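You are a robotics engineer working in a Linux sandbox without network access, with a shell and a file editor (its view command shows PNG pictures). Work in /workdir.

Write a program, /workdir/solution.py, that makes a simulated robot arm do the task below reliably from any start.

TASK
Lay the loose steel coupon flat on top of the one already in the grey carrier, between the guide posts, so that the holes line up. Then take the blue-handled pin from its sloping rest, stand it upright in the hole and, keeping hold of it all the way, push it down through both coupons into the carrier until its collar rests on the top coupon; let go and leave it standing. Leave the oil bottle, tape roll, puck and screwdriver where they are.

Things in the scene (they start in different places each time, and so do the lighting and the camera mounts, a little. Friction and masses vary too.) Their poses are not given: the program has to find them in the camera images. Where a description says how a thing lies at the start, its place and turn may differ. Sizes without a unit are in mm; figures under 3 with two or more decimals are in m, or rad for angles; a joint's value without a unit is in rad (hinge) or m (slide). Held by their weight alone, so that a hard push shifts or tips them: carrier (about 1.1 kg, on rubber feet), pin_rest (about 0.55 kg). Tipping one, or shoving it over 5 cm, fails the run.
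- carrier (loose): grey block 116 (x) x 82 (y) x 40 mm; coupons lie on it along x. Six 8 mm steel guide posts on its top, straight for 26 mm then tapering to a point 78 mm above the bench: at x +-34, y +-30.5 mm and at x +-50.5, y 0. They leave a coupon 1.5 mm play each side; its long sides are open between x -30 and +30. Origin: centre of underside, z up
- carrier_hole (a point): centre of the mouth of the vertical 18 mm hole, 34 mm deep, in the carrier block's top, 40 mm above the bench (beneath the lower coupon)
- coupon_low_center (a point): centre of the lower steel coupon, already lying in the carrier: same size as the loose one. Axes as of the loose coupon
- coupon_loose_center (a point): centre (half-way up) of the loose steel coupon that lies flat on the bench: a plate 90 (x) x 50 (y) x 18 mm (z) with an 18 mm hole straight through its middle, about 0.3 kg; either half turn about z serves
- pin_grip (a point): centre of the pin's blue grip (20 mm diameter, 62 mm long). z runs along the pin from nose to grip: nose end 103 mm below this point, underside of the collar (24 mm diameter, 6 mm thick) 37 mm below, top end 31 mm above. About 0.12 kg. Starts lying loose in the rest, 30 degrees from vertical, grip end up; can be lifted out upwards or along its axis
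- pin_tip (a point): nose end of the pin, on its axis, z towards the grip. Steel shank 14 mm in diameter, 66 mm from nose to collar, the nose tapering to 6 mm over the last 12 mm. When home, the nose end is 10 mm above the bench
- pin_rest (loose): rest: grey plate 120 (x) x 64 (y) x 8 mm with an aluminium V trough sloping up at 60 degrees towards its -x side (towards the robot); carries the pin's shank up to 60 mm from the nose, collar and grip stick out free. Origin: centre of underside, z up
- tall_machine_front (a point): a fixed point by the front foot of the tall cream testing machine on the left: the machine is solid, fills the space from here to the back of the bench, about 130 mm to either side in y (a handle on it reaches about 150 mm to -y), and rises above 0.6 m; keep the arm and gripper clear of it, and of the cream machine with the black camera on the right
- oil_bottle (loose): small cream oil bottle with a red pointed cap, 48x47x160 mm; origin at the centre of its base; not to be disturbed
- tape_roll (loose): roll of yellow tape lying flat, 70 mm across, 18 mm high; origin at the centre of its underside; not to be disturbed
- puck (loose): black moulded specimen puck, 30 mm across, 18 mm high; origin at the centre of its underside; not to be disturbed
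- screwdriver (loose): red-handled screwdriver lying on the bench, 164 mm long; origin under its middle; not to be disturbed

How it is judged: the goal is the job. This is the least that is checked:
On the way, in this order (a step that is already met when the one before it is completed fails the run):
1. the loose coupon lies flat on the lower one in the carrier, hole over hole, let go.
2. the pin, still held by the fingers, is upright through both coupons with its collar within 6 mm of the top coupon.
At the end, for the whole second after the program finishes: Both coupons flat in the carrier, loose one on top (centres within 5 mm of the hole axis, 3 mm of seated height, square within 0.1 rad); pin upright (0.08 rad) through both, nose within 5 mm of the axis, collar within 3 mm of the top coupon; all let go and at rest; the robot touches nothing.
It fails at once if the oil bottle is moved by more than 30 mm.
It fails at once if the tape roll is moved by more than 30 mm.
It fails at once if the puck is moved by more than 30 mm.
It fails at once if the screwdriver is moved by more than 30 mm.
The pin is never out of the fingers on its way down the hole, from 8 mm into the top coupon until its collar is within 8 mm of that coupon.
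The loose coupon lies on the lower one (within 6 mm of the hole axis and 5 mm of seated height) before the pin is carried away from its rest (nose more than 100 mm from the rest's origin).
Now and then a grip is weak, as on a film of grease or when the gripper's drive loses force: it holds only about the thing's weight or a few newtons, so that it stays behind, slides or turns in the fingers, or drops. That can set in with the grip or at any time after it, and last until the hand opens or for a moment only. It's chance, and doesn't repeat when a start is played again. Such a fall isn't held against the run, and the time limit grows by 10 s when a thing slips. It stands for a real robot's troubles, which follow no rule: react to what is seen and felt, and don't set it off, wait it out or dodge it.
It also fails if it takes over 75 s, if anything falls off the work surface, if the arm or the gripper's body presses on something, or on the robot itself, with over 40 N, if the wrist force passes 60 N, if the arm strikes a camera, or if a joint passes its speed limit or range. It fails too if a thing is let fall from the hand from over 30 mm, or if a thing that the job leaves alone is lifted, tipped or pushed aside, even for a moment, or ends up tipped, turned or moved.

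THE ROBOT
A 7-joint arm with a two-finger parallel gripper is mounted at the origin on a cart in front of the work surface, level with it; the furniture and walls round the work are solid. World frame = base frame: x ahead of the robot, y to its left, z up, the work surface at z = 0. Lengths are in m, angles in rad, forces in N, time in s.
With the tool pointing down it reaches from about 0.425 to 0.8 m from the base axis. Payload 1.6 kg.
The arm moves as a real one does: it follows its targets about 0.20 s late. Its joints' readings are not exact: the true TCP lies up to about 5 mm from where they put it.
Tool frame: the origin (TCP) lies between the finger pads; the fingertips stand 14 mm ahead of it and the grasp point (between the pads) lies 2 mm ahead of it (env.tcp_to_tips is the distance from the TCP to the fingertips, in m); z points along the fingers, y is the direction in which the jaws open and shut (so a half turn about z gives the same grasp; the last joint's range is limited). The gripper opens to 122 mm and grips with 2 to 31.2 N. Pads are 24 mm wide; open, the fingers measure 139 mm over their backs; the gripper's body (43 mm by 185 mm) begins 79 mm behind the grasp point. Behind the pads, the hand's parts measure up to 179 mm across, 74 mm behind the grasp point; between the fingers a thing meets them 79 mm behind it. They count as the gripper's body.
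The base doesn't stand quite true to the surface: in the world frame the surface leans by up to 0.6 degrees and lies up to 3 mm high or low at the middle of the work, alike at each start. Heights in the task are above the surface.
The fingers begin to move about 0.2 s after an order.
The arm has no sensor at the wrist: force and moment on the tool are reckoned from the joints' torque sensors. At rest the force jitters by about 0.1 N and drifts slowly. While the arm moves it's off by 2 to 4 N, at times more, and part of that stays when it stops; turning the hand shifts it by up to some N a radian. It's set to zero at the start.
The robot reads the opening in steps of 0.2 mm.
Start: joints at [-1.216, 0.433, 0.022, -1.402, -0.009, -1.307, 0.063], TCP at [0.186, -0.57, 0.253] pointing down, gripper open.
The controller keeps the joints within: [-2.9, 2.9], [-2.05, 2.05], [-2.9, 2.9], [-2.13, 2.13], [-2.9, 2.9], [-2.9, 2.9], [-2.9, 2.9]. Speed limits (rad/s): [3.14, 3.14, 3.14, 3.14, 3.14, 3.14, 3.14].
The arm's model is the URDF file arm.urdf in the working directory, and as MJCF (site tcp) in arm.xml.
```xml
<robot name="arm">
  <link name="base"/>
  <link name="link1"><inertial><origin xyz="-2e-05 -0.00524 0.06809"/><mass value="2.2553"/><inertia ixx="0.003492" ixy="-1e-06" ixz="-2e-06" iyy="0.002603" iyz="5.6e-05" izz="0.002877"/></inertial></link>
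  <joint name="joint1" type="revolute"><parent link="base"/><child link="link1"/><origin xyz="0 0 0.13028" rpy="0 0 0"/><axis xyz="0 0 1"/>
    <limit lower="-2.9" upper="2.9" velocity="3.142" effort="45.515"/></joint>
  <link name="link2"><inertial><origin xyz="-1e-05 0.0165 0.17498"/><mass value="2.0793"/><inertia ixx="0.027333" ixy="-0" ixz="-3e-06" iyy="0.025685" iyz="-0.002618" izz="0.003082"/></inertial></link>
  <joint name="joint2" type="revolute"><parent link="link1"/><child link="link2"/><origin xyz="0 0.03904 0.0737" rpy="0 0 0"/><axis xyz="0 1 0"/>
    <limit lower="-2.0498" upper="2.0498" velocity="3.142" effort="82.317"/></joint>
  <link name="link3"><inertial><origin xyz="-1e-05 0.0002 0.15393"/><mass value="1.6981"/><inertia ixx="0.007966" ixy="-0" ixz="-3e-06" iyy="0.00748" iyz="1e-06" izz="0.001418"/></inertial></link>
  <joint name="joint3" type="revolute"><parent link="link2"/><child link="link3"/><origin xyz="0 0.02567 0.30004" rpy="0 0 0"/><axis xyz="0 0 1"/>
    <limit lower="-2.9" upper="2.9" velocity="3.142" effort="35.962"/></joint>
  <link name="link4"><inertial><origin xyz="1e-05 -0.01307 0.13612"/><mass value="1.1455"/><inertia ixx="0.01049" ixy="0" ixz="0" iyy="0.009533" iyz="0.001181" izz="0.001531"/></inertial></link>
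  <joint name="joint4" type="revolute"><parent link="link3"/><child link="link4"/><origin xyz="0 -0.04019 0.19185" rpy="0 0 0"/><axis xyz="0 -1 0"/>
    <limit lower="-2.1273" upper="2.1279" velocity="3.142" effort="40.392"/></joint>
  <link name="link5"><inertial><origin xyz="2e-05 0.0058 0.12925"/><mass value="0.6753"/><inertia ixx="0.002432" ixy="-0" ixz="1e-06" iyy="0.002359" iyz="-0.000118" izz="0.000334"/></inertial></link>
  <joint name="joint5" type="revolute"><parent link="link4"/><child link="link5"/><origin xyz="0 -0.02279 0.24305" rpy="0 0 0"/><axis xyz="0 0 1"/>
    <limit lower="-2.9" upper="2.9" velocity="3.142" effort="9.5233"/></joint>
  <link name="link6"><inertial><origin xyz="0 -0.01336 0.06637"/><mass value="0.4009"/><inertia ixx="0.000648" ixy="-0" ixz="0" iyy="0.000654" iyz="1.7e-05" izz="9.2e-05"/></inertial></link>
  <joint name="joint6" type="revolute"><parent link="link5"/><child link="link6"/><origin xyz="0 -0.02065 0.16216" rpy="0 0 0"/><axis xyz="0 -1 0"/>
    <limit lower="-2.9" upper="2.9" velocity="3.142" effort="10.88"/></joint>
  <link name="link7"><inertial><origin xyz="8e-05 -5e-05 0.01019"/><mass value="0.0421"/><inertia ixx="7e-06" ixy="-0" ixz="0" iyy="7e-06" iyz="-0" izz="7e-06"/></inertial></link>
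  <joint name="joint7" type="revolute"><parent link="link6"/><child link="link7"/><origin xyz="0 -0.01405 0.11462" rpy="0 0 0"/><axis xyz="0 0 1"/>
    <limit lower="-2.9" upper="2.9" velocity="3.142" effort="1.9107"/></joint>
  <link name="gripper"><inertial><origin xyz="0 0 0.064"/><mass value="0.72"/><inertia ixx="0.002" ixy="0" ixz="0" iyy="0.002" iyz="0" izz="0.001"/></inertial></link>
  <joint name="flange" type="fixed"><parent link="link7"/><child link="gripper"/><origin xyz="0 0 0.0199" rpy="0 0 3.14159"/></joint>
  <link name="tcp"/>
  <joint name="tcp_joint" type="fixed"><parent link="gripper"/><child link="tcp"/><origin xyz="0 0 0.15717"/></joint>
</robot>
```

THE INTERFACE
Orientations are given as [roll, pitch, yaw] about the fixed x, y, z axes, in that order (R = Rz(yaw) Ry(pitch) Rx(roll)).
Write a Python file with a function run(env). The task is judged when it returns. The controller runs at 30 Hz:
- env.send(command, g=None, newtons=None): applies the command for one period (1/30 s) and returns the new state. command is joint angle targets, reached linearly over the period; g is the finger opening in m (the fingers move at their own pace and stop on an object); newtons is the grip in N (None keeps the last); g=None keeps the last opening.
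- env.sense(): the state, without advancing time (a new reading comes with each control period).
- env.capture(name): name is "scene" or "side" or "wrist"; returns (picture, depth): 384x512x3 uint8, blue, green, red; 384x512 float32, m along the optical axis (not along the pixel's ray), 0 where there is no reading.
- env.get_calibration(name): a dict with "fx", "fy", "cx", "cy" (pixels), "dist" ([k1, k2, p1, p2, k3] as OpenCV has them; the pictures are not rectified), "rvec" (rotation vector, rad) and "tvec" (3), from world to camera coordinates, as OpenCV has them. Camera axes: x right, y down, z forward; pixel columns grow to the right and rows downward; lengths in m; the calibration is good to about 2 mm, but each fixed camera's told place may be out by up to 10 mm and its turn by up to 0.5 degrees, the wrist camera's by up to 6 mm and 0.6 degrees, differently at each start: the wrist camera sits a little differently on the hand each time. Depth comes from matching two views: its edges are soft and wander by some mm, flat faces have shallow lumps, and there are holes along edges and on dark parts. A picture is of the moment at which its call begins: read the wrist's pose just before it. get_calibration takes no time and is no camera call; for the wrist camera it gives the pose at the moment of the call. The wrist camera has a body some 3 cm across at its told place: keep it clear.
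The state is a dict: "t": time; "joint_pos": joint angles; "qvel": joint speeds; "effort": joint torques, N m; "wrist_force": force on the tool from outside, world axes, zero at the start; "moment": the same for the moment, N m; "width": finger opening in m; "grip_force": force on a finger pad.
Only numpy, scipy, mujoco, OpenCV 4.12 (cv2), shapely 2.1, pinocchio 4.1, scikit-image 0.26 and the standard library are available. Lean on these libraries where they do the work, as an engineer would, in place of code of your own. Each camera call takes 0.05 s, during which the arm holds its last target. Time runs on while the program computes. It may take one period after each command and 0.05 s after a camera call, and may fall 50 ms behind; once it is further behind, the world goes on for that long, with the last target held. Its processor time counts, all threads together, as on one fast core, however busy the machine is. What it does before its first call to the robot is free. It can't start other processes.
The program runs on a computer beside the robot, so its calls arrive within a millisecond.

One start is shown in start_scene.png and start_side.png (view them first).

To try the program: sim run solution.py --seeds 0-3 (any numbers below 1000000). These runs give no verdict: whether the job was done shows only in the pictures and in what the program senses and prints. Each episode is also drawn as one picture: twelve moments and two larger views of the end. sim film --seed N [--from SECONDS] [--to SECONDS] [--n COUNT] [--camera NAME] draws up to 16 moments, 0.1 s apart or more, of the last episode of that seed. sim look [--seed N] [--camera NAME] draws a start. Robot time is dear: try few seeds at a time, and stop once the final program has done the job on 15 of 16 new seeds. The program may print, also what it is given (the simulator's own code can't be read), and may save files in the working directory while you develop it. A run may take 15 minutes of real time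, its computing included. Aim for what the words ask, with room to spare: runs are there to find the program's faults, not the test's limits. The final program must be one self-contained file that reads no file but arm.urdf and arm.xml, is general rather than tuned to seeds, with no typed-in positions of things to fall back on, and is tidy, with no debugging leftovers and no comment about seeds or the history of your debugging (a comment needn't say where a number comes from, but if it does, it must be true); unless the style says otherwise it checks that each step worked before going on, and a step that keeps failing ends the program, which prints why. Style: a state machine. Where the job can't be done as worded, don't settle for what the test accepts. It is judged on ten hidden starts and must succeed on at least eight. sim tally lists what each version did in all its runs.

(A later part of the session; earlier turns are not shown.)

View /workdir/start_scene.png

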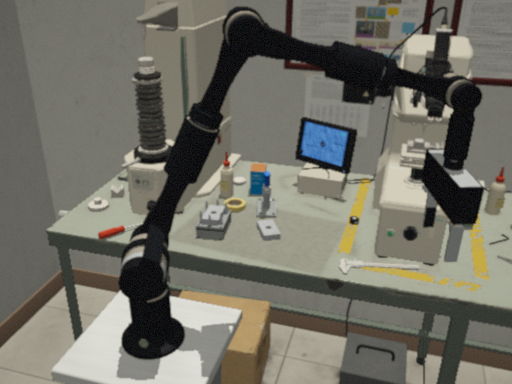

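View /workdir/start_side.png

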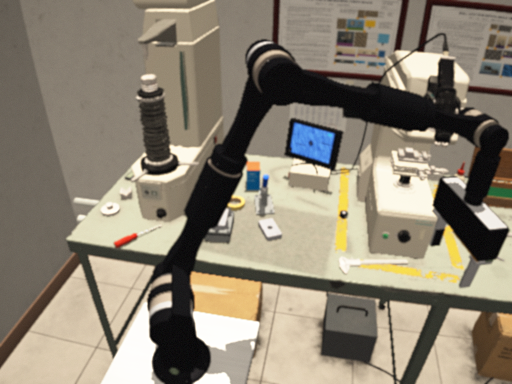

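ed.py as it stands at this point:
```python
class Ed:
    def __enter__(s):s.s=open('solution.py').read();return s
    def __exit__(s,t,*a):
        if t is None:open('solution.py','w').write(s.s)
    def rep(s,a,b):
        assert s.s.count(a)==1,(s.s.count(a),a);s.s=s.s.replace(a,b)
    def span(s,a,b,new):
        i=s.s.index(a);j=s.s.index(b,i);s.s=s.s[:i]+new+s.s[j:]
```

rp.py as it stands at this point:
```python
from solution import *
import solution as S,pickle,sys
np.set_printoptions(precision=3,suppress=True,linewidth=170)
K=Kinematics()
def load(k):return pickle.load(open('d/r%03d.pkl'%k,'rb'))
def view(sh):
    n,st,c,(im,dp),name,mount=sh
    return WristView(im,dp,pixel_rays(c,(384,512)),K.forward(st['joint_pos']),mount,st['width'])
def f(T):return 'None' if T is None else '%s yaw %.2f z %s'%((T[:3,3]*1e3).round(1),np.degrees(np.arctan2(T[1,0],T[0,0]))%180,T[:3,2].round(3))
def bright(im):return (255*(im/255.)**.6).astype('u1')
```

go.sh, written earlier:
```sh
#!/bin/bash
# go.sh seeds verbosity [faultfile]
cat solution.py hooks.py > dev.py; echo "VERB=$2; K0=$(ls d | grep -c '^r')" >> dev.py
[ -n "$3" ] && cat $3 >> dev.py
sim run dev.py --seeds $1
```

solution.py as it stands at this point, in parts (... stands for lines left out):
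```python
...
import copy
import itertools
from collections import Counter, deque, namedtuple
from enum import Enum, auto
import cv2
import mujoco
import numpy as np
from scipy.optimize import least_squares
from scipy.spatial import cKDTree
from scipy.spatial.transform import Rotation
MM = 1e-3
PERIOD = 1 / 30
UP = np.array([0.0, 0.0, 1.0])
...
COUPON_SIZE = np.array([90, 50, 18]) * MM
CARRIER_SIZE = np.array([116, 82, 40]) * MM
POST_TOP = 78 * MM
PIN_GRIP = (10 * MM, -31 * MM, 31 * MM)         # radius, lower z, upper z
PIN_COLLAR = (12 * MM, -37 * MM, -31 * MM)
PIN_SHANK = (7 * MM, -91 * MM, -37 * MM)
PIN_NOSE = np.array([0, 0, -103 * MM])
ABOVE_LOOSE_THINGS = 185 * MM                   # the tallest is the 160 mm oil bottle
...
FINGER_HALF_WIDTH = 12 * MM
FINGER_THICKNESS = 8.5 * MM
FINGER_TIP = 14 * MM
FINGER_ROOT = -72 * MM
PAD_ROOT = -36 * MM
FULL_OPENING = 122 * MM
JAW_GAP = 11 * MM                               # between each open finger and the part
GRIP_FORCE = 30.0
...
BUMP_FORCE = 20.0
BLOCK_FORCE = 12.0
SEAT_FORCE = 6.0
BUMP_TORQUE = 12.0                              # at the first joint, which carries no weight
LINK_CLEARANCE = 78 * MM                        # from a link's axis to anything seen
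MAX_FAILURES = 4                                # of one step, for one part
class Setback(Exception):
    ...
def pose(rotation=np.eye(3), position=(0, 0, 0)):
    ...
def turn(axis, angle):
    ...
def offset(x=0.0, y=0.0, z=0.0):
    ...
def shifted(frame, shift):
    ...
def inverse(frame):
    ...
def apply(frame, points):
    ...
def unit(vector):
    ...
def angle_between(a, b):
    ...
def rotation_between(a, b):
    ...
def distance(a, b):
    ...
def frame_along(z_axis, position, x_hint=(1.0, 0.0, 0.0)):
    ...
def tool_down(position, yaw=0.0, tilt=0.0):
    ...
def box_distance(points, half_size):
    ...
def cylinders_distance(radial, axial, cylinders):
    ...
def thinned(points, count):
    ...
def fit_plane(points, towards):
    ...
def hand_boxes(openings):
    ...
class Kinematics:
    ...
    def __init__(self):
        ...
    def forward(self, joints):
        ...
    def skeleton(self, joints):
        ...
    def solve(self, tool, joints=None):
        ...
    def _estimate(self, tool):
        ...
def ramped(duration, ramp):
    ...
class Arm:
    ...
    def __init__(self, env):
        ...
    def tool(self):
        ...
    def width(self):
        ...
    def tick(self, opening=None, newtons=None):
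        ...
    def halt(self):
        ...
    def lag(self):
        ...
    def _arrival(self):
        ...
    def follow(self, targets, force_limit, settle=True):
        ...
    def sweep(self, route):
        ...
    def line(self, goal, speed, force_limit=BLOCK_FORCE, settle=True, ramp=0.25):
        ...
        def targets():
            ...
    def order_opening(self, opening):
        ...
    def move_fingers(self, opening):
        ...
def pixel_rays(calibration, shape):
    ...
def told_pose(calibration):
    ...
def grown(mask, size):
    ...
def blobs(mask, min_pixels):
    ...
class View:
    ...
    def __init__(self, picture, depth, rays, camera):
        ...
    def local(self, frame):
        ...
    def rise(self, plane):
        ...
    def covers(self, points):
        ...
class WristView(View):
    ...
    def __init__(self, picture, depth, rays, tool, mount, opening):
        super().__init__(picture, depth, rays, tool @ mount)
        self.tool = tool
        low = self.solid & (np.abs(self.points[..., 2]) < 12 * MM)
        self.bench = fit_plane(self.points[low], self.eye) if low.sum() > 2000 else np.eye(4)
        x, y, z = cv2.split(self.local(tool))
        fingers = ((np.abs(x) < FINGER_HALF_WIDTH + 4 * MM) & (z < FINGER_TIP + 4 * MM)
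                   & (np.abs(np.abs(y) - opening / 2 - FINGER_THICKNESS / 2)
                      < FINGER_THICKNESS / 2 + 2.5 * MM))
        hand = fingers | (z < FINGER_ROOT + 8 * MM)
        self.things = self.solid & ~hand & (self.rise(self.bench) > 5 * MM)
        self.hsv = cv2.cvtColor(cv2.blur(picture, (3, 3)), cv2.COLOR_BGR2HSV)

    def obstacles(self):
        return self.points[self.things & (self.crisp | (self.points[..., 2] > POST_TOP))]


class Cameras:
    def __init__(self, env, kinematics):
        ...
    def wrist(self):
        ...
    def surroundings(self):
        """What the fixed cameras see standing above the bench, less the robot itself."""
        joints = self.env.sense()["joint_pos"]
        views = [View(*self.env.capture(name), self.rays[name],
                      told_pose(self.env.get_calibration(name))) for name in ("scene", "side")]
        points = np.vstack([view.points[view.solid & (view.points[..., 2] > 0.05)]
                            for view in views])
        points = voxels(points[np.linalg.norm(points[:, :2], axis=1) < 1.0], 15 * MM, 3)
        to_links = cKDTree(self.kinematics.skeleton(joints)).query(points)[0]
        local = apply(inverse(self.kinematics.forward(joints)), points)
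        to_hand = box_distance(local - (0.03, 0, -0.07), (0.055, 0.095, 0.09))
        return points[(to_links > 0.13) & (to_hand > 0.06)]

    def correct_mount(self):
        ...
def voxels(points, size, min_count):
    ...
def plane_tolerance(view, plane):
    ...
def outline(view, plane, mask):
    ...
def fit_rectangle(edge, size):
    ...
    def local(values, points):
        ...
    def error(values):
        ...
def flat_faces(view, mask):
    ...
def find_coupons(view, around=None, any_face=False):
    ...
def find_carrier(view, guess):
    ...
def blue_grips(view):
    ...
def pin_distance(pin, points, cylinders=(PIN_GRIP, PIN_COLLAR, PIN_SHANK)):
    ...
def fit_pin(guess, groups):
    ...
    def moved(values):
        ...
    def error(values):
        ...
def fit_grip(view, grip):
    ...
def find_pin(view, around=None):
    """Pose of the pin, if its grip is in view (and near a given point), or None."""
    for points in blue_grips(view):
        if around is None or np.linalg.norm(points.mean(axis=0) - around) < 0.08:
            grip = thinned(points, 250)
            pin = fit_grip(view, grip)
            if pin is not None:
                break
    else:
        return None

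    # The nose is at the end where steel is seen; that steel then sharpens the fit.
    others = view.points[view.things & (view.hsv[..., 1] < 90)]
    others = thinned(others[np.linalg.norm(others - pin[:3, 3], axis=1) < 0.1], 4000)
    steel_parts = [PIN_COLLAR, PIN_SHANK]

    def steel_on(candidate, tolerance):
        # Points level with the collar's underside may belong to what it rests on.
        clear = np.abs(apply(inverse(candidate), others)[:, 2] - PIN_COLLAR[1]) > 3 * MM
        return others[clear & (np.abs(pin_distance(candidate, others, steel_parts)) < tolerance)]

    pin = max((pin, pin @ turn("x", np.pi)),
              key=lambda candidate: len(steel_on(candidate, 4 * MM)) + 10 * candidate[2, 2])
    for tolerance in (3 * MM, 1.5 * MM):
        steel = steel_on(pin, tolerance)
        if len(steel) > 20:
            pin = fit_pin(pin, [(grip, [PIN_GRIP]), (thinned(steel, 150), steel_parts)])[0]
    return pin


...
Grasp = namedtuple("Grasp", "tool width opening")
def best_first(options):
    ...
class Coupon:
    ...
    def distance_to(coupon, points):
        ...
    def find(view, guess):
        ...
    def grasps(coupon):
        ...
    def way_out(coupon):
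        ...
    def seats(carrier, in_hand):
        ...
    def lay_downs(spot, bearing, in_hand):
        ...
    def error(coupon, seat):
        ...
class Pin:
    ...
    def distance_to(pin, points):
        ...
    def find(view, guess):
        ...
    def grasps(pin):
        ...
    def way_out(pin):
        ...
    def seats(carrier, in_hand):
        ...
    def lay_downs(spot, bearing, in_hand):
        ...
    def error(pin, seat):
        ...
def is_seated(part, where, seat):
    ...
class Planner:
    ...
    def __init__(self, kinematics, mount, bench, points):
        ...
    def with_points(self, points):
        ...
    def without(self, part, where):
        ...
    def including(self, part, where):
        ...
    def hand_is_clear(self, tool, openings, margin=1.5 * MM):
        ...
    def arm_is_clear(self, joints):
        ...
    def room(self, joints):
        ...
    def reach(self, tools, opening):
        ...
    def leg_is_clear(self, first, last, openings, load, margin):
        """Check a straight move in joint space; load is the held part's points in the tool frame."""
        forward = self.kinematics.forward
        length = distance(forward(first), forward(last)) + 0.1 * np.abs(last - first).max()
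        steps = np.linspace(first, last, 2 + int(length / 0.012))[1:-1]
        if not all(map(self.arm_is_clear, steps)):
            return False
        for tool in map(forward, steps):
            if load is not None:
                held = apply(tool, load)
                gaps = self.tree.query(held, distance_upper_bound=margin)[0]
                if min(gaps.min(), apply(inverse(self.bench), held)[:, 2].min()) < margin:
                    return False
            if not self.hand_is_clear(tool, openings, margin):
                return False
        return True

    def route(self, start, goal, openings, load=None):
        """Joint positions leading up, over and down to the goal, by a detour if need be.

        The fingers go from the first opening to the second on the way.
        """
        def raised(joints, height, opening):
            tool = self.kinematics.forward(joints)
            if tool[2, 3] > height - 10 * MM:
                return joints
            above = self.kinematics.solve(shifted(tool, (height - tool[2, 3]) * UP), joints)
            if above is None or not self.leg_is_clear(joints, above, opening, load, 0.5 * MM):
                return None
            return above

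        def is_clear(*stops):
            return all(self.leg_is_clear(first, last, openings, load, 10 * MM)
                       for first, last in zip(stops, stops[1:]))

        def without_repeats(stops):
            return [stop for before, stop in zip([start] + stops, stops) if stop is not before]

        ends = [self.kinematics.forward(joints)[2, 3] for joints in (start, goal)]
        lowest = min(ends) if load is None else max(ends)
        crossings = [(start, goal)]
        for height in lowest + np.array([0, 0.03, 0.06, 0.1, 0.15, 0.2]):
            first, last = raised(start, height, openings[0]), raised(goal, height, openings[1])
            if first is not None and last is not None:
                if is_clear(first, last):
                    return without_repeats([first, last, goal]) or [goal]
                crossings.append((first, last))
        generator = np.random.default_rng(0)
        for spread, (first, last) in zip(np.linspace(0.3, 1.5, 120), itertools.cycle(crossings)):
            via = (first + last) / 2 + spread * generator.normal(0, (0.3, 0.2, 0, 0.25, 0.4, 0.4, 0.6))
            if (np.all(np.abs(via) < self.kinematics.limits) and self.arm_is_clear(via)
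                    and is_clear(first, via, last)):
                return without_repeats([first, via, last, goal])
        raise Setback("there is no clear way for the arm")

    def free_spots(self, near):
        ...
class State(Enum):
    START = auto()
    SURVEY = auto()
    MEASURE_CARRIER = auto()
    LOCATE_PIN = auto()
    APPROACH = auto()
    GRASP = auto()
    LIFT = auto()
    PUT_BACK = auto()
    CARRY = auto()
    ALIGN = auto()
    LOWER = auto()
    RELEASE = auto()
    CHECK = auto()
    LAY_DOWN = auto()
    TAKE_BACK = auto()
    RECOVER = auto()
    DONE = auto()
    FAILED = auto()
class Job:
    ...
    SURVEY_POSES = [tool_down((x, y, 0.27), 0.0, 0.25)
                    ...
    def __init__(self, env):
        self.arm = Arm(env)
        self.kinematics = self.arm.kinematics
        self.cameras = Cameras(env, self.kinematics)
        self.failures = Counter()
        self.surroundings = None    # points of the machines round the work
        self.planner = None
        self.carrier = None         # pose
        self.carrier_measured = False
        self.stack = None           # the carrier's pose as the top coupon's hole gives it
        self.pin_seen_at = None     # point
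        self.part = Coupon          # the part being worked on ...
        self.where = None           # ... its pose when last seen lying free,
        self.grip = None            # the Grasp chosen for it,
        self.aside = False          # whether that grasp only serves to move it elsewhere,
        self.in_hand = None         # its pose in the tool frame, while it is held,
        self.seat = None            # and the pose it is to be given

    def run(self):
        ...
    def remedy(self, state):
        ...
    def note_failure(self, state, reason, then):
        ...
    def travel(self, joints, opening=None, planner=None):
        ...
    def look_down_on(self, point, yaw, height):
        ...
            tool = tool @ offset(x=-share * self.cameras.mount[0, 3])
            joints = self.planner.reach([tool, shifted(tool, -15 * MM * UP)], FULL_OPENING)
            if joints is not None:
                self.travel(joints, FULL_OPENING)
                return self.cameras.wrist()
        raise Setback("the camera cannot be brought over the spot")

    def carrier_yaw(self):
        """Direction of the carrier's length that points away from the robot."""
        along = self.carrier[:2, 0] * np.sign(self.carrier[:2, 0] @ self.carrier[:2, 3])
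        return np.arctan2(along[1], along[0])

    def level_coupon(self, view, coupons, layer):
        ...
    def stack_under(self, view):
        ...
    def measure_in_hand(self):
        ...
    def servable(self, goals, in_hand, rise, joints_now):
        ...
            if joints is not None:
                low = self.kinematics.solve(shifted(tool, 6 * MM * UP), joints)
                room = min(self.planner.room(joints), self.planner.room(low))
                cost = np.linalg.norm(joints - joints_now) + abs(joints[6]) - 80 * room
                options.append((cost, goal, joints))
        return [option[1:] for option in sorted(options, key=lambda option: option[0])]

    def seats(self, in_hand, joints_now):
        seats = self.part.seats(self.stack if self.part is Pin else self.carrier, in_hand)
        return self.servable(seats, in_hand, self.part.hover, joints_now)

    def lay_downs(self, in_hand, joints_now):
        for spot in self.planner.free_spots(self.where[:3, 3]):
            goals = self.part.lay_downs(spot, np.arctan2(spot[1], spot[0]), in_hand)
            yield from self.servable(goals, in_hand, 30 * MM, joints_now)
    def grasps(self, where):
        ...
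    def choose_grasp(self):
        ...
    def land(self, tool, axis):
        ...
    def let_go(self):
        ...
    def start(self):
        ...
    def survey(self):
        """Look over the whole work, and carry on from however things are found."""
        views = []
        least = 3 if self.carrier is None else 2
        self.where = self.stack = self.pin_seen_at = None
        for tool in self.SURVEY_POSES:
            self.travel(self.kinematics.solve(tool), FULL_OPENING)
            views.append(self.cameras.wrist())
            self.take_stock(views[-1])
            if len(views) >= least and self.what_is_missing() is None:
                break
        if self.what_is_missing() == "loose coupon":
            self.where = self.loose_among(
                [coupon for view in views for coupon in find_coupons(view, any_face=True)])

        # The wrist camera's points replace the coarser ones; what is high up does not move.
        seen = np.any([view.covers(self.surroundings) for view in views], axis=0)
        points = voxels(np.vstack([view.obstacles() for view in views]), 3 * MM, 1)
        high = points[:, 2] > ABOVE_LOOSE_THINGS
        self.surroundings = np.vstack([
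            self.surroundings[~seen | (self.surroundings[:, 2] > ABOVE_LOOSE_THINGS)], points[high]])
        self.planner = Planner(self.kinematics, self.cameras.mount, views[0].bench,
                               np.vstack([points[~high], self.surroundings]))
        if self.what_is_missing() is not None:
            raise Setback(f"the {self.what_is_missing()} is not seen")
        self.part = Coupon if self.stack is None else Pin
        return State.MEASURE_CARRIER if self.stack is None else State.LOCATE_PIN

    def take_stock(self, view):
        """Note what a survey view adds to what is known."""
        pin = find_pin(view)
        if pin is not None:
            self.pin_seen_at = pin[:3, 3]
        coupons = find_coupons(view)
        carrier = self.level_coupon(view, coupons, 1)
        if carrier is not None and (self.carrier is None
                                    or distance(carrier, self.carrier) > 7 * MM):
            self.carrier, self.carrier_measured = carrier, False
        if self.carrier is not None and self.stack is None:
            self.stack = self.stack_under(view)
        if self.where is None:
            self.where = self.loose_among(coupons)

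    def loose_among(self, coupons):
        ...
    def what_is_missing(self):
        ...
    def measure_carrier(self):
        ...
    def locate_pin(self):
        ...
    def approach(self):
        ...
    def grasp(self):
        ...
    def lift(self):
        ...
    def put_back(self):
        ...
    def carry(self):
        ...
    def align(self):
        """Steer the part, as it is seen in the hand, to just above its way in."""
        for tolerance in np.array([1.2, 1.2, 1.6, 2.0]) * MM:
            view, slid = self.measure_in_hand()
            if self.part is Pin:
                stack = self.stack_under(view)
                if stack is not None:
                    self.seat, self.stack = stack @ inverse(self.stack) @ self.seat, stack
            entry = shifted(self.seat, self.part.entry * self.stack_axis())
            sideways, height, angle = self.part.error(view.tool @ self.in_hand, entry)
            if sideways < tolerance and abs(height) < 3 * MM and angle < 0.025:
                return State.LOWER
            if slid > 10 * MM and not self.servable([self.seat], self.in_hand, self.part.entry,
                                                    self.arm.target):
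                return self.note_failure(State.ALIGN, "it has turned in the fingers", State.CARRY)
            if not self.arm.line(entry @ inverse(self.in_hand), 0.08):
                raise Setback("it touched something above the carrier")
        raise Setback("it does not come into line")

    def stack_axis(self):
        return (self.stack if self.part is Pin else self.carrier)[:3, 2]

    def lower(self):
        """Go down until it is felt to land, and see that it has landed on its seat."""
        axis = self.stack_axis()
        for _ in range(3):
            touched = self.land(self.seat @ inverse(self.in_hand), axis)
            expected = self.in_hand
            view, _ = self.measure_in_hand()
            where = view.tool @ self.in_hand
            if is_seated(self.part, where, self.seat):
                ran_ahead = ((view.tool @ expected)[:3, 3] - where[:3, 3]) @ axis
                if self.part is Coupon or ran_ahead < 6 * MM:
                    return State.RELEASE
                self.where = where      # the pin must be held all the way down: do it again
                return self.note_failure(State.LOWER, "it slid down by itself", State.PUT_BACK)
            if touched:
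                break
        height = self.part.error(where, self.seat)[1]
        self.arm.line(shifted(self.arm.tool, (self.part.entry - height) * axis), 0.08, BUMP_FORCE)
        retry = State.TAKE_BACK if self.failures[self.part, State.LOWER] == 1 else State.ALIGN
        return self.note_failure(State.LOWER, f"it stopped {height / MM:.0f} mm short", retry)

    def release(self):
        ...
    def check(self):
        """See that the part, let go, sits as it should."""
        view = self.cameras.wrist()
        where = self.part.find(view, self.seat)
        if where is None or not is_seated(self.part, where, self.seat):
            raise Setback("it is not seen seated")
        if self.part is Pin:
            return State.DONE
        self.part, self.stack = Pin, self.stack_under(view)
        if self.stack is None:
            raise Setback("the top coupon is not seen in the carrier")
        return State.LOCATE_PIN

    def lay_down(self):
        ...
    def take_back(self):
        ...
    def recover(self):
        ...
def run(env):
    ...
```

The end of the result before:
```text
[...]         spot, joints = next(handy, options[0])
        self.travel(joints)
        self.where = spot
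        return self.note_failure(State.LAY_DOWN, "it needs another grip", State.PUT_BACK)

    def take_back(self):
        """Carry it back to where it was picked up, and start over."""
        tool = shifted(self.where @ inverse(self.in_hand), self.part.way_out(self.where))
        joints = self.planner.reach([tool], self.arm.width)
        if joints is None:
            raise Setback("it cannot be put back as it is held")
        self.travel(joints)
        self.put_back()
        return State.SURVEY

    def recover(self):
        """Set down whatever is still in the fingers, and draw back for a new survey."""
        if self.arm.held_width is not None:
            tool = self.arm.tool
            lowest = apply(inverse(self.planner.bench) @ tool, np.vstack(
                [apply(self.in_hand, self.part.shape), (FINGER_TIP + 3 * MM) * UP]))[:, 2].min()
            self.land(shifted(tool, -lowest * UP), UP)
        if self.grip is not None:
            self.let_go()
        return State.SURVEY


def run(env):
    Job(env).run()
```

```bash
cd /workdir; python - <<'E'
from ed import Ed
with Ed() as e:
    e.rep("if sideways < tolerance and abs(height) < 3 * MM and","if sideways < tolerance and height < 3 * MM and")
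    e.rep('''"""Check a straight move in joint space; load is the held part's points in the tool frame."""''','''"""Check a straight joint move; load is the held part's points in the tool frame."""''')
    e.rep('''        generator = np.random.default_rng(0)
''','''        generator = np.random.default_rng(0)
        scatter = (0.3, 0.2, 0.0, 0.25, 0.4, 0.4, 0.6)
''')
    e.rep("generator.normal(0, (0.3, 0.2, 0, 0.25, 0.4, 0.4, 0.6))","generator.normal(0, scatter)")
    e.span("        # The wrist camera's points replace","        if self.what_is_missing() is not None",'''        self.map_obstacles(views)
''')
    e.rep("    def take_stock(",'''    def map_obstacles(self, views):
        """The wrist camera's points replace older ones, except high up, where nothing moves."""
        seen = np.any([view.covers(self.surroundings) for view in views], axis=0)
        kept = self.surroundings[~seen | (self.surroundings[:, 2] > ABOVE_LOOSE_THINGS)]
        points = voxels(np.vstack([view.obstacles() for view in views]), 3 * MM, 1)
        self.surroundings = np.vstack([kept, points[points[:, 2] > ABOVE_LOOSE_THINGS]])
        self.planner = Planner(self.kinematics, self.cameras.mount, views[0].bench,
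                               np.vstack([points, kept]))

    def take_stock(''')
    e.rep('''        if self.part is Pin:
            return State.DONE
''','''        sideways, height, angle = self.part.error(where, self.seat)
        print(f"{self.arm.state['t']:.1f} s: the {self.part.name} is seated, {sideways / MM:.1f} mm"
              f" off centre, {height / MM:+.1f} mm in height, {angle:.3f} rad out of true")
        if self.part is Pin:
            return State.DONE
''')
    e.rep('''    def stack_axis(self):
        return (self.stack if self.part is Pin else self.carrier)[:3, 2]

''','')
    e.rep('''    def seats(self, in_hand, joints_now):
        seats = self.part.seats(self.stack if self.part is Pin else self.carrier, in_hand)
''','''    def seats(self, in_hand, joints_now):
        seats = self.part.seats(self.fixture(), in_hand)
''')
    e.rep("    def carrier_yaw(",'''    def fixture(self):
        """The carrier's pose as it matters for the part: its posts, or the top coupon's hole."""
        return self.stack if self.part is Pin else self.carrier

    def carrier_yaw(''')
    e.s=e.s.replace("self.stack_axis()","self.fixture()[:3, 2]")
    e.rep("        self.grip = None            # the Grasp","        self.grip = None            # the Grasp")
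E
echo "FAULTS=[drops(('coupon:carry',aim(.075)))]" > fA.py; ./go.sh 11-12 0 fA.py
```

```text
seed 11: ran (54.22 s, 1.55 s of it while the program computed)
  peaks (forces smoothed over 0.04 s; joint_speed as a share of its limit): {'wrist_N': 6.26, 'joint_speed': 0.42}
  printed:
    REC 36093
      7.1 survey           dF 3.7 car [481.2  28.    1.3] x[ pin [ 0.59 -0.27  0.09]
     10.3 approach         dF 4.0 [ 419.  -139.9   11.1] x[-0.99  0.15  0.01] z[0.008 0.002 1.   ] G [0.  0.  8.5] x[-1.  0.  0.] z[ 0.  0. -1.] aside=False
       INJECT drop 15.1
    15.7 s, CARRY (coupon): it slipped out of the fingers
     21.0 survey           dF 4.7 car [481.8  30.4   2.9] x[ pin [ 0.58 -0.26  0.12]
     24.4 approach         dF 4.2 [450.9 -84.8  10.7] x[-0.89  0.45  0.  ] z[0.006 0.008 1.   ] G [0.  0.  8.5] x[-1.  0.  0.] z[ 0.  0. -1.] aside=False
          seated? coupon:lower [ 0.09 -0.04  0.13]
     32.6 lower            dF 8.0 hand [0.4 0.3 8.6] x[-1. -0.  0.] z[-0.    -0.001 -1.   ] w49.8 g30
          seated? coupon:check [0.47 0.04 0.15]
    34.2 s: the coupon is seated, 0.5 mm off centre, +0.0 mm in height, 0.003 rad out of true
     39.5 approach         dF 4.8 [ 575.6 -261.3  120.3] x[0.87 0.07 0.49] z[-0.494  0.119  0.861] G [ 0.  0. -8.] x[ 0.96 -0.27  0.  ] z[-0. -0. -1.] aside=False
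          seated? pin:lower [ 0.58 -0.17  0.43]
     50.9 lower            dF 6.6 hand [-0.   0.1 -8. ] x[ 0.96 -0.27  0.  ] z[ 0.001 -0.    -1.   ] w19.5 g30
          seated? pin:check [ 0.26 -0.16  0.4 ]
    52.8 s: the pin is seated, 0.3 mm off centre, -0.2 mm in height, 0.007 rad out of true
    Done: the coupons are stacked and the pin is home.
seed 12: ran (68.25 s, 2.68 s of it while the program computed)
  peaks (forces smoothed over 0.04 s; joint_speed as a share of its limit): {'wrist_N': 7.52, 'joint_speed': 0.47}
  printed:
    REC 52108
      7.2 survey           dF 4.3 car [475.7 -20.7   2. ] x[ pin [ 0.6  -0.09  0.12]
     10.4 approach         dF 3.4 [ 492.  -233.4    8.4] x[-0.97  0.25  0.01] z[ 0.006 -0.009  1.   ] G [0.  0.  8.5] x[-1.  0.  0.] z[ 0.  0. -1.] aside=False
       INJECT drop 15.1
    15.8 s, CARRY (coupon): it slipped out of the fingers
     21.4 survey           dF 3.9 car [477.1 -21.6   2.4] x[ pin [ 0.6  -0.09  0.12]
     24.9 approach         dF 3.6 [ 487.7 -147.7    9.3] x[-0.75  0.67  0.01] z[ 0.004 -0.012  1.   ] G [0.  0.  8.5] x[-1.  0.  0.] z[ 0.  0. -1.] aside=False
    27.9 s, CARRY (coupon): there is no clear way for the arm
     35.8 survey           dF 4.5 car [476.8 -21.1   2.4] x[ pin [ 0.6  -0.09  0.12]
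     39.5 approach         dF 4.3 [ 488.2 -148.1    9.3] x[-0.75  0.66  0.01] z[ 0.006 -0.01   1.   ] G [10.  -0.   8.5] x[-1.  0.  0.] z[ 0.  0. -1.] aside=False
          seated? coupon:lower [1.09 0.48 0.03]
     48.0 lower            dF 9.7 hand [ 9.6 -0.2  8.4] x[-1.   -0.   -0.01] z[ 0.006 -0.    -1.   ] w49.8 g30
          seated? coupon:check [1.39 0.27 0.25]
    49.6 s: the coupon is seated, 1.4 mm off centre, +0.3 mm in height, 0.004 rad out of true
     54.4 approach         dF 3.5 [597.1 -92.3 120.3] x[ 0.87 -0.03  0.5 ] z[-0.502 -0.062  0.863] G [ 0.  0. -8.] x[ 0.99  0.14 -0.  ] z[ 0. -0. -1.] aside=False
          seated? pin:lower [0.59 0.58 0.48]
     65.1 lower            dF 9.2 hand [-0.  -0.  -8.3] x[0.99 0.14 0.  ] z[ 0.001  0.011 -1.   ] w19.3 g30
          seated? pin:check [0.51 0.25 0.3 ]
    66.8 s: the pin is seated, 0.5 mm off centre, +0.2 mm in height, 0.005 rad out of true
    Done: the coupons are stacked and the pin is home.
seed 11 drawn, picture: /workdir/pics/film_22_11.png
seed 12 drawn, picture: /workdir/pics/film_22_12.png
2 run
```

```bash
cd /workdir; cat > t15.py <<'E'
from rp import *
log,shots=load(52108);ws=[s for s in shots if s[0]=='wrist']
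vs=[view(s) for s in ws if 'survey' in s[4] and 16<s[1]['t']<22];P=np.load('d/c52108.npy')
s=[s for s in ws if s[4]=='coupon:lift' and s[1]['t']>25][0];v=view(s);q=s[1]['joint_pos']
w=[c for x in vs for c in find_coupons(x) if c[2,3]<.02][0]
pl=Planner(K,s[5],vs[0].bench,np.vstack([voxels(np.vstack([x.obstacles() for x in vs]),.003,1),P[P[:,2]>.185]])).without(Coupon,w)
c=min(find_coupons(v),key=lambda c:distance(c,v.tool));ld=apply(inverse(v.tool)@c,Coupon.shape)
for dz in(-.025,0,.012,.024,.036,.06,.08):
    T=shifted(v.tool,dz*UP);L=apply(inverse(T),pl.points)
    print(dz,[round(box_distance(L-a,b).min()*1e3,1) for a,b in hand_boxes(.05)+[pl.camera_box]],pl.tree.query(apply(T,ld))[0].min().round(3),pl.tree.query(K.skeleton(K.solve(T,q)))[0].min().round(3))
try:print([K.forward(x)[:3,3] for x in pl.route(q,K.solve(tool_down((.477,-.0216,.123),0)),(.05,.05),ld)])
except Setback as e:print(e)
E
python t15.py
python - <<'E'
from ed import Ed
with Ed() as e:
    e.rep("def raised(joints, height, opening):","def raised(joints, height, opening, margin):")
    e.rep("self.leg_is_clear(joints, above, opening, load, 0.5 * MM):","self.leg_is_clear(joints, above, opening, load, margin):")
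    e.rep('''            first, last = raised(start, height, openings[0]), raised(goal, height, openings[1])
''','''            # Rising gets some latitude, so that the hand can always leave a tight spot.
            first = raised(start, height, openings[0], -4 * MM)
            last = raised(goal, height, openings[1], 0.5 * MM)
''')
    e.rep("distance_upper_bound=margin)[0]","distance_upper_bound=max(margin, MM))[0]")
    e.rep('''        if pin is not None:
            self.pin_seen_at''','''        if pin is not None and (self.pin_seen_at is None
                                or view.covers(apply(pin, Pin.shape)).all()):
            self.pin_seen_at''')
E
python t15.py | tail -1
```

```text
-0.025 [np.float64(99.8), np.float64(49.2), np.float64(9.4), np.float64(70.2)] 0.045 0.071
0 [np.float64(99.7), np.float64(49.5), np.float64(9.5), np.float64(71.9)] 0.04 0.071
0.012 [np.float64(99.6), np.float64(49.5), np.float64(9.5), np.float64(75.4)] 0.04 0.071
0.024 [np.float64(100.5), np.float64(51.3), np.float64(9.6), np.float64(80.5)] 0.041 0.071
0.036 [np.float64(102.7), np.float64(55.6), np.float64(12.8), np.float64(86.5)] 0.045 0.072
0.06 [np.float64(109.9), np.float64(59.7), np.float64(33.1), np.float64(62.5)] 0.053 0.072
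0.08 [np.float64(114.5), np.float64(66.1), np.float64(50.6), np.float64(42.5)] 0.061 0.067
there is no clear way for the arm
there is no clear way for the arm
```

```bash
cd /workdir; cat > t16.py <<'E'
from rp import *
import glob
for c in sorted(glob.glob('d/c*.npy')):
    P=np.load(c);Q=P[(P[:,2]>.17)&(P[:,0]<.78)&(P[:,1]>-.29)&(P[:,1]<.1)];print(c,len(Q),Q[:4].tolist() and Q[::max(1,len(Q)//4)].round(3).tolist())
log,shots=load(52108)
for s in shots:
    if s[0]=='wrist' and 'survey' in s[4]:
        v=view(s);P=v.obstacles();Q=P[(P[:,2]>.17)&(P[:,0]<.78)&(P[:,1]>-.29)&(P[:,1]<.1)];print(round(s[1]['t'],1),s[1]['width'],len(Q),apply(inverse(v.tool),Q[:5]).round(3).tolist())
E
python t16.py
```

```text
d/c2766.npy 0 []
d/c36093.npy 18 [[-0.077, -0.045, 0.177], [-0.093, -0.001, 0.195], [-0.086, -0.031, 0.209], [-0.074, -0.058, 0.219], [-0.091, -0.005, 0.227]]
d/c41017.npy 0 []
d/c42658.npy 0 []
d/c52108.npy 1 [[0.539, -0.191, 0.318]]
d/c56866.npy 23 [[-0.068, -0.065, 0.224], [-0.002, -0.097, 0.194], [0.012, -0.095, 0.208], [-0.047, -0.083, 0.224], [-0.008, -0.094, 0.252]]
d/c57953.npy 13 [[-0.077, -0.046, 0.179], [-0.071, -0.057, 0.223], [-0.085, -0.016, 0.24], [-0.076, -0.045, 0.263], [-0.032, -0.082, 0.255]]
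d/c59231.npy 0 []
d/c61126.npy 0 []
d/c65941.npy 4 [[-0.078, -0.039, 0.24], [-0.076, -0.046, 0.253], [-0.08, -0.031, 0.253], [-0.076, -0.047, 0.262]]
3.9 0.121923 0 []
5.3 0.121923 0 []
7.0 0.121923 0 []
19.6 0.121923 0 []
21.3 0.121923 0 []
34.0 0.121923 0 []
35.6 0.121923 1 [[0.01, 0.072, -0.047]]
```

```bash
cd /workdir; python - <<'E'
from ed import Ed
with Ed() as e:
    e.rep('''        hand = fingers | (z < FINGER_ROOT + 8 * MM)
        self.things = self.solid & ~hand &''','''        self.hand = self.valid & (fingers | (z < FINGER_ROOT + 8 * MM))
        self.things = self.solid & ~self.hand &''')
    e.rep('''        return self.points[self.things & (self.crisp | (self.points[..., 2] > POST_TOP))]
''','''        trusted = self.crisp | (self.points[..., 2] > POST_TOP)
        return self.points[self.things & trusted & ~grown(self.hand, 17)]
''')
    e.rep('''        points = voxels(points[np.linalg.norm(points[:, :2], axis=1) < 1.0], 15 * MM, 3)
''','''        radius = np.linalg.norm(points[:, :2], axis=1)
        points = voxels(points[(radius > 0.25) & (radius < 1.0)], 15 * MM, 3)
''')
E
sed -i 's/P\[P\[:,2\]>.185\]\]/P[(P[:,2]>.185)\&((P[:,1]<-.29)|(P[:,1]>.1))]]/' t15.py; python t15.py; python t16.py | tail -3; sed -i 's/openings\[0\], -4 \* MM/openings[0], 0.5 * MM/' solution.py; echo old margin; python t15.py | tail -1;  sed -i 's/openings\[0\], 0.5 \* MM/openings[0], -4 * MM/' solution.py
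cat >> t15.py <<'E'
for s in ws:
    if s[4] in('coupon:grasp','coupon:lift') and 22<s[1]['t']<30:print(s[1]['t'],f(view(s).tool),s[1]['joint_pos'])
E
python t15.py | tail -3
```

```text
-0.025 [np.float64(99.8), np.float64(49.2), np.float64(9.4), np.float64(70.2)] 0.045 0.107
0 [np.float64(99.7), np.float64(49.5), np.float64(9.5), np.float64(71.9)] 0.04 0.117
0.012 [np.float64(99.6), np.float64(49.5), np.float64(9.5), np.float64(75.4)] 0.04 0.124
0.024 [np.float64(100.5), np.float64(51.3), np.float64(9.6), np.float64(80.5)] 0.041 0.131
0.036 [np.float64(102.7), np.float64(55.6), np.float64(12.8), np.float64(87.0)] 0.045 0.138
0.06 [np.float64(109.9), np.float64(59.7), np.float64(33.1), np.float64(102.3)] 0.053 0.155
0.08 [np.float64(114.5), np.float64(66.1), np.float64(50.6), np.float64(117.4)] 0.061 0.17
[array([ 0.488, -0.149,  0.123]), array([ 0.477, -0.022,  0.123])]
21.3 0.121923 0 []
34.0 0.121923 0 []
35.6 0.121923 0 []
old margin
there is no clear way for the arm
24.8583 [ 488.2 -147.6   63.1] yaw 138.22 z [-0.004  0.013 -1.   ] [-0.236  0.475  0.001 -1.881  0.015 -0.793  0.484]
26.7083 [ 488.9 -149.3   19.5] yaw 138.25 z [-0.002  0.006 -1.   ] [-0.235  0.544 -0.    -1.911  0.008 -0.69   0.488]
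27.9417 [ 488.5 -148.5   44. ] yaw 138.28 z [-0.004  0.007 -1.   ] [-0.234  0.504 -0.    -1.896  0.008 -0.747  0.488]
```

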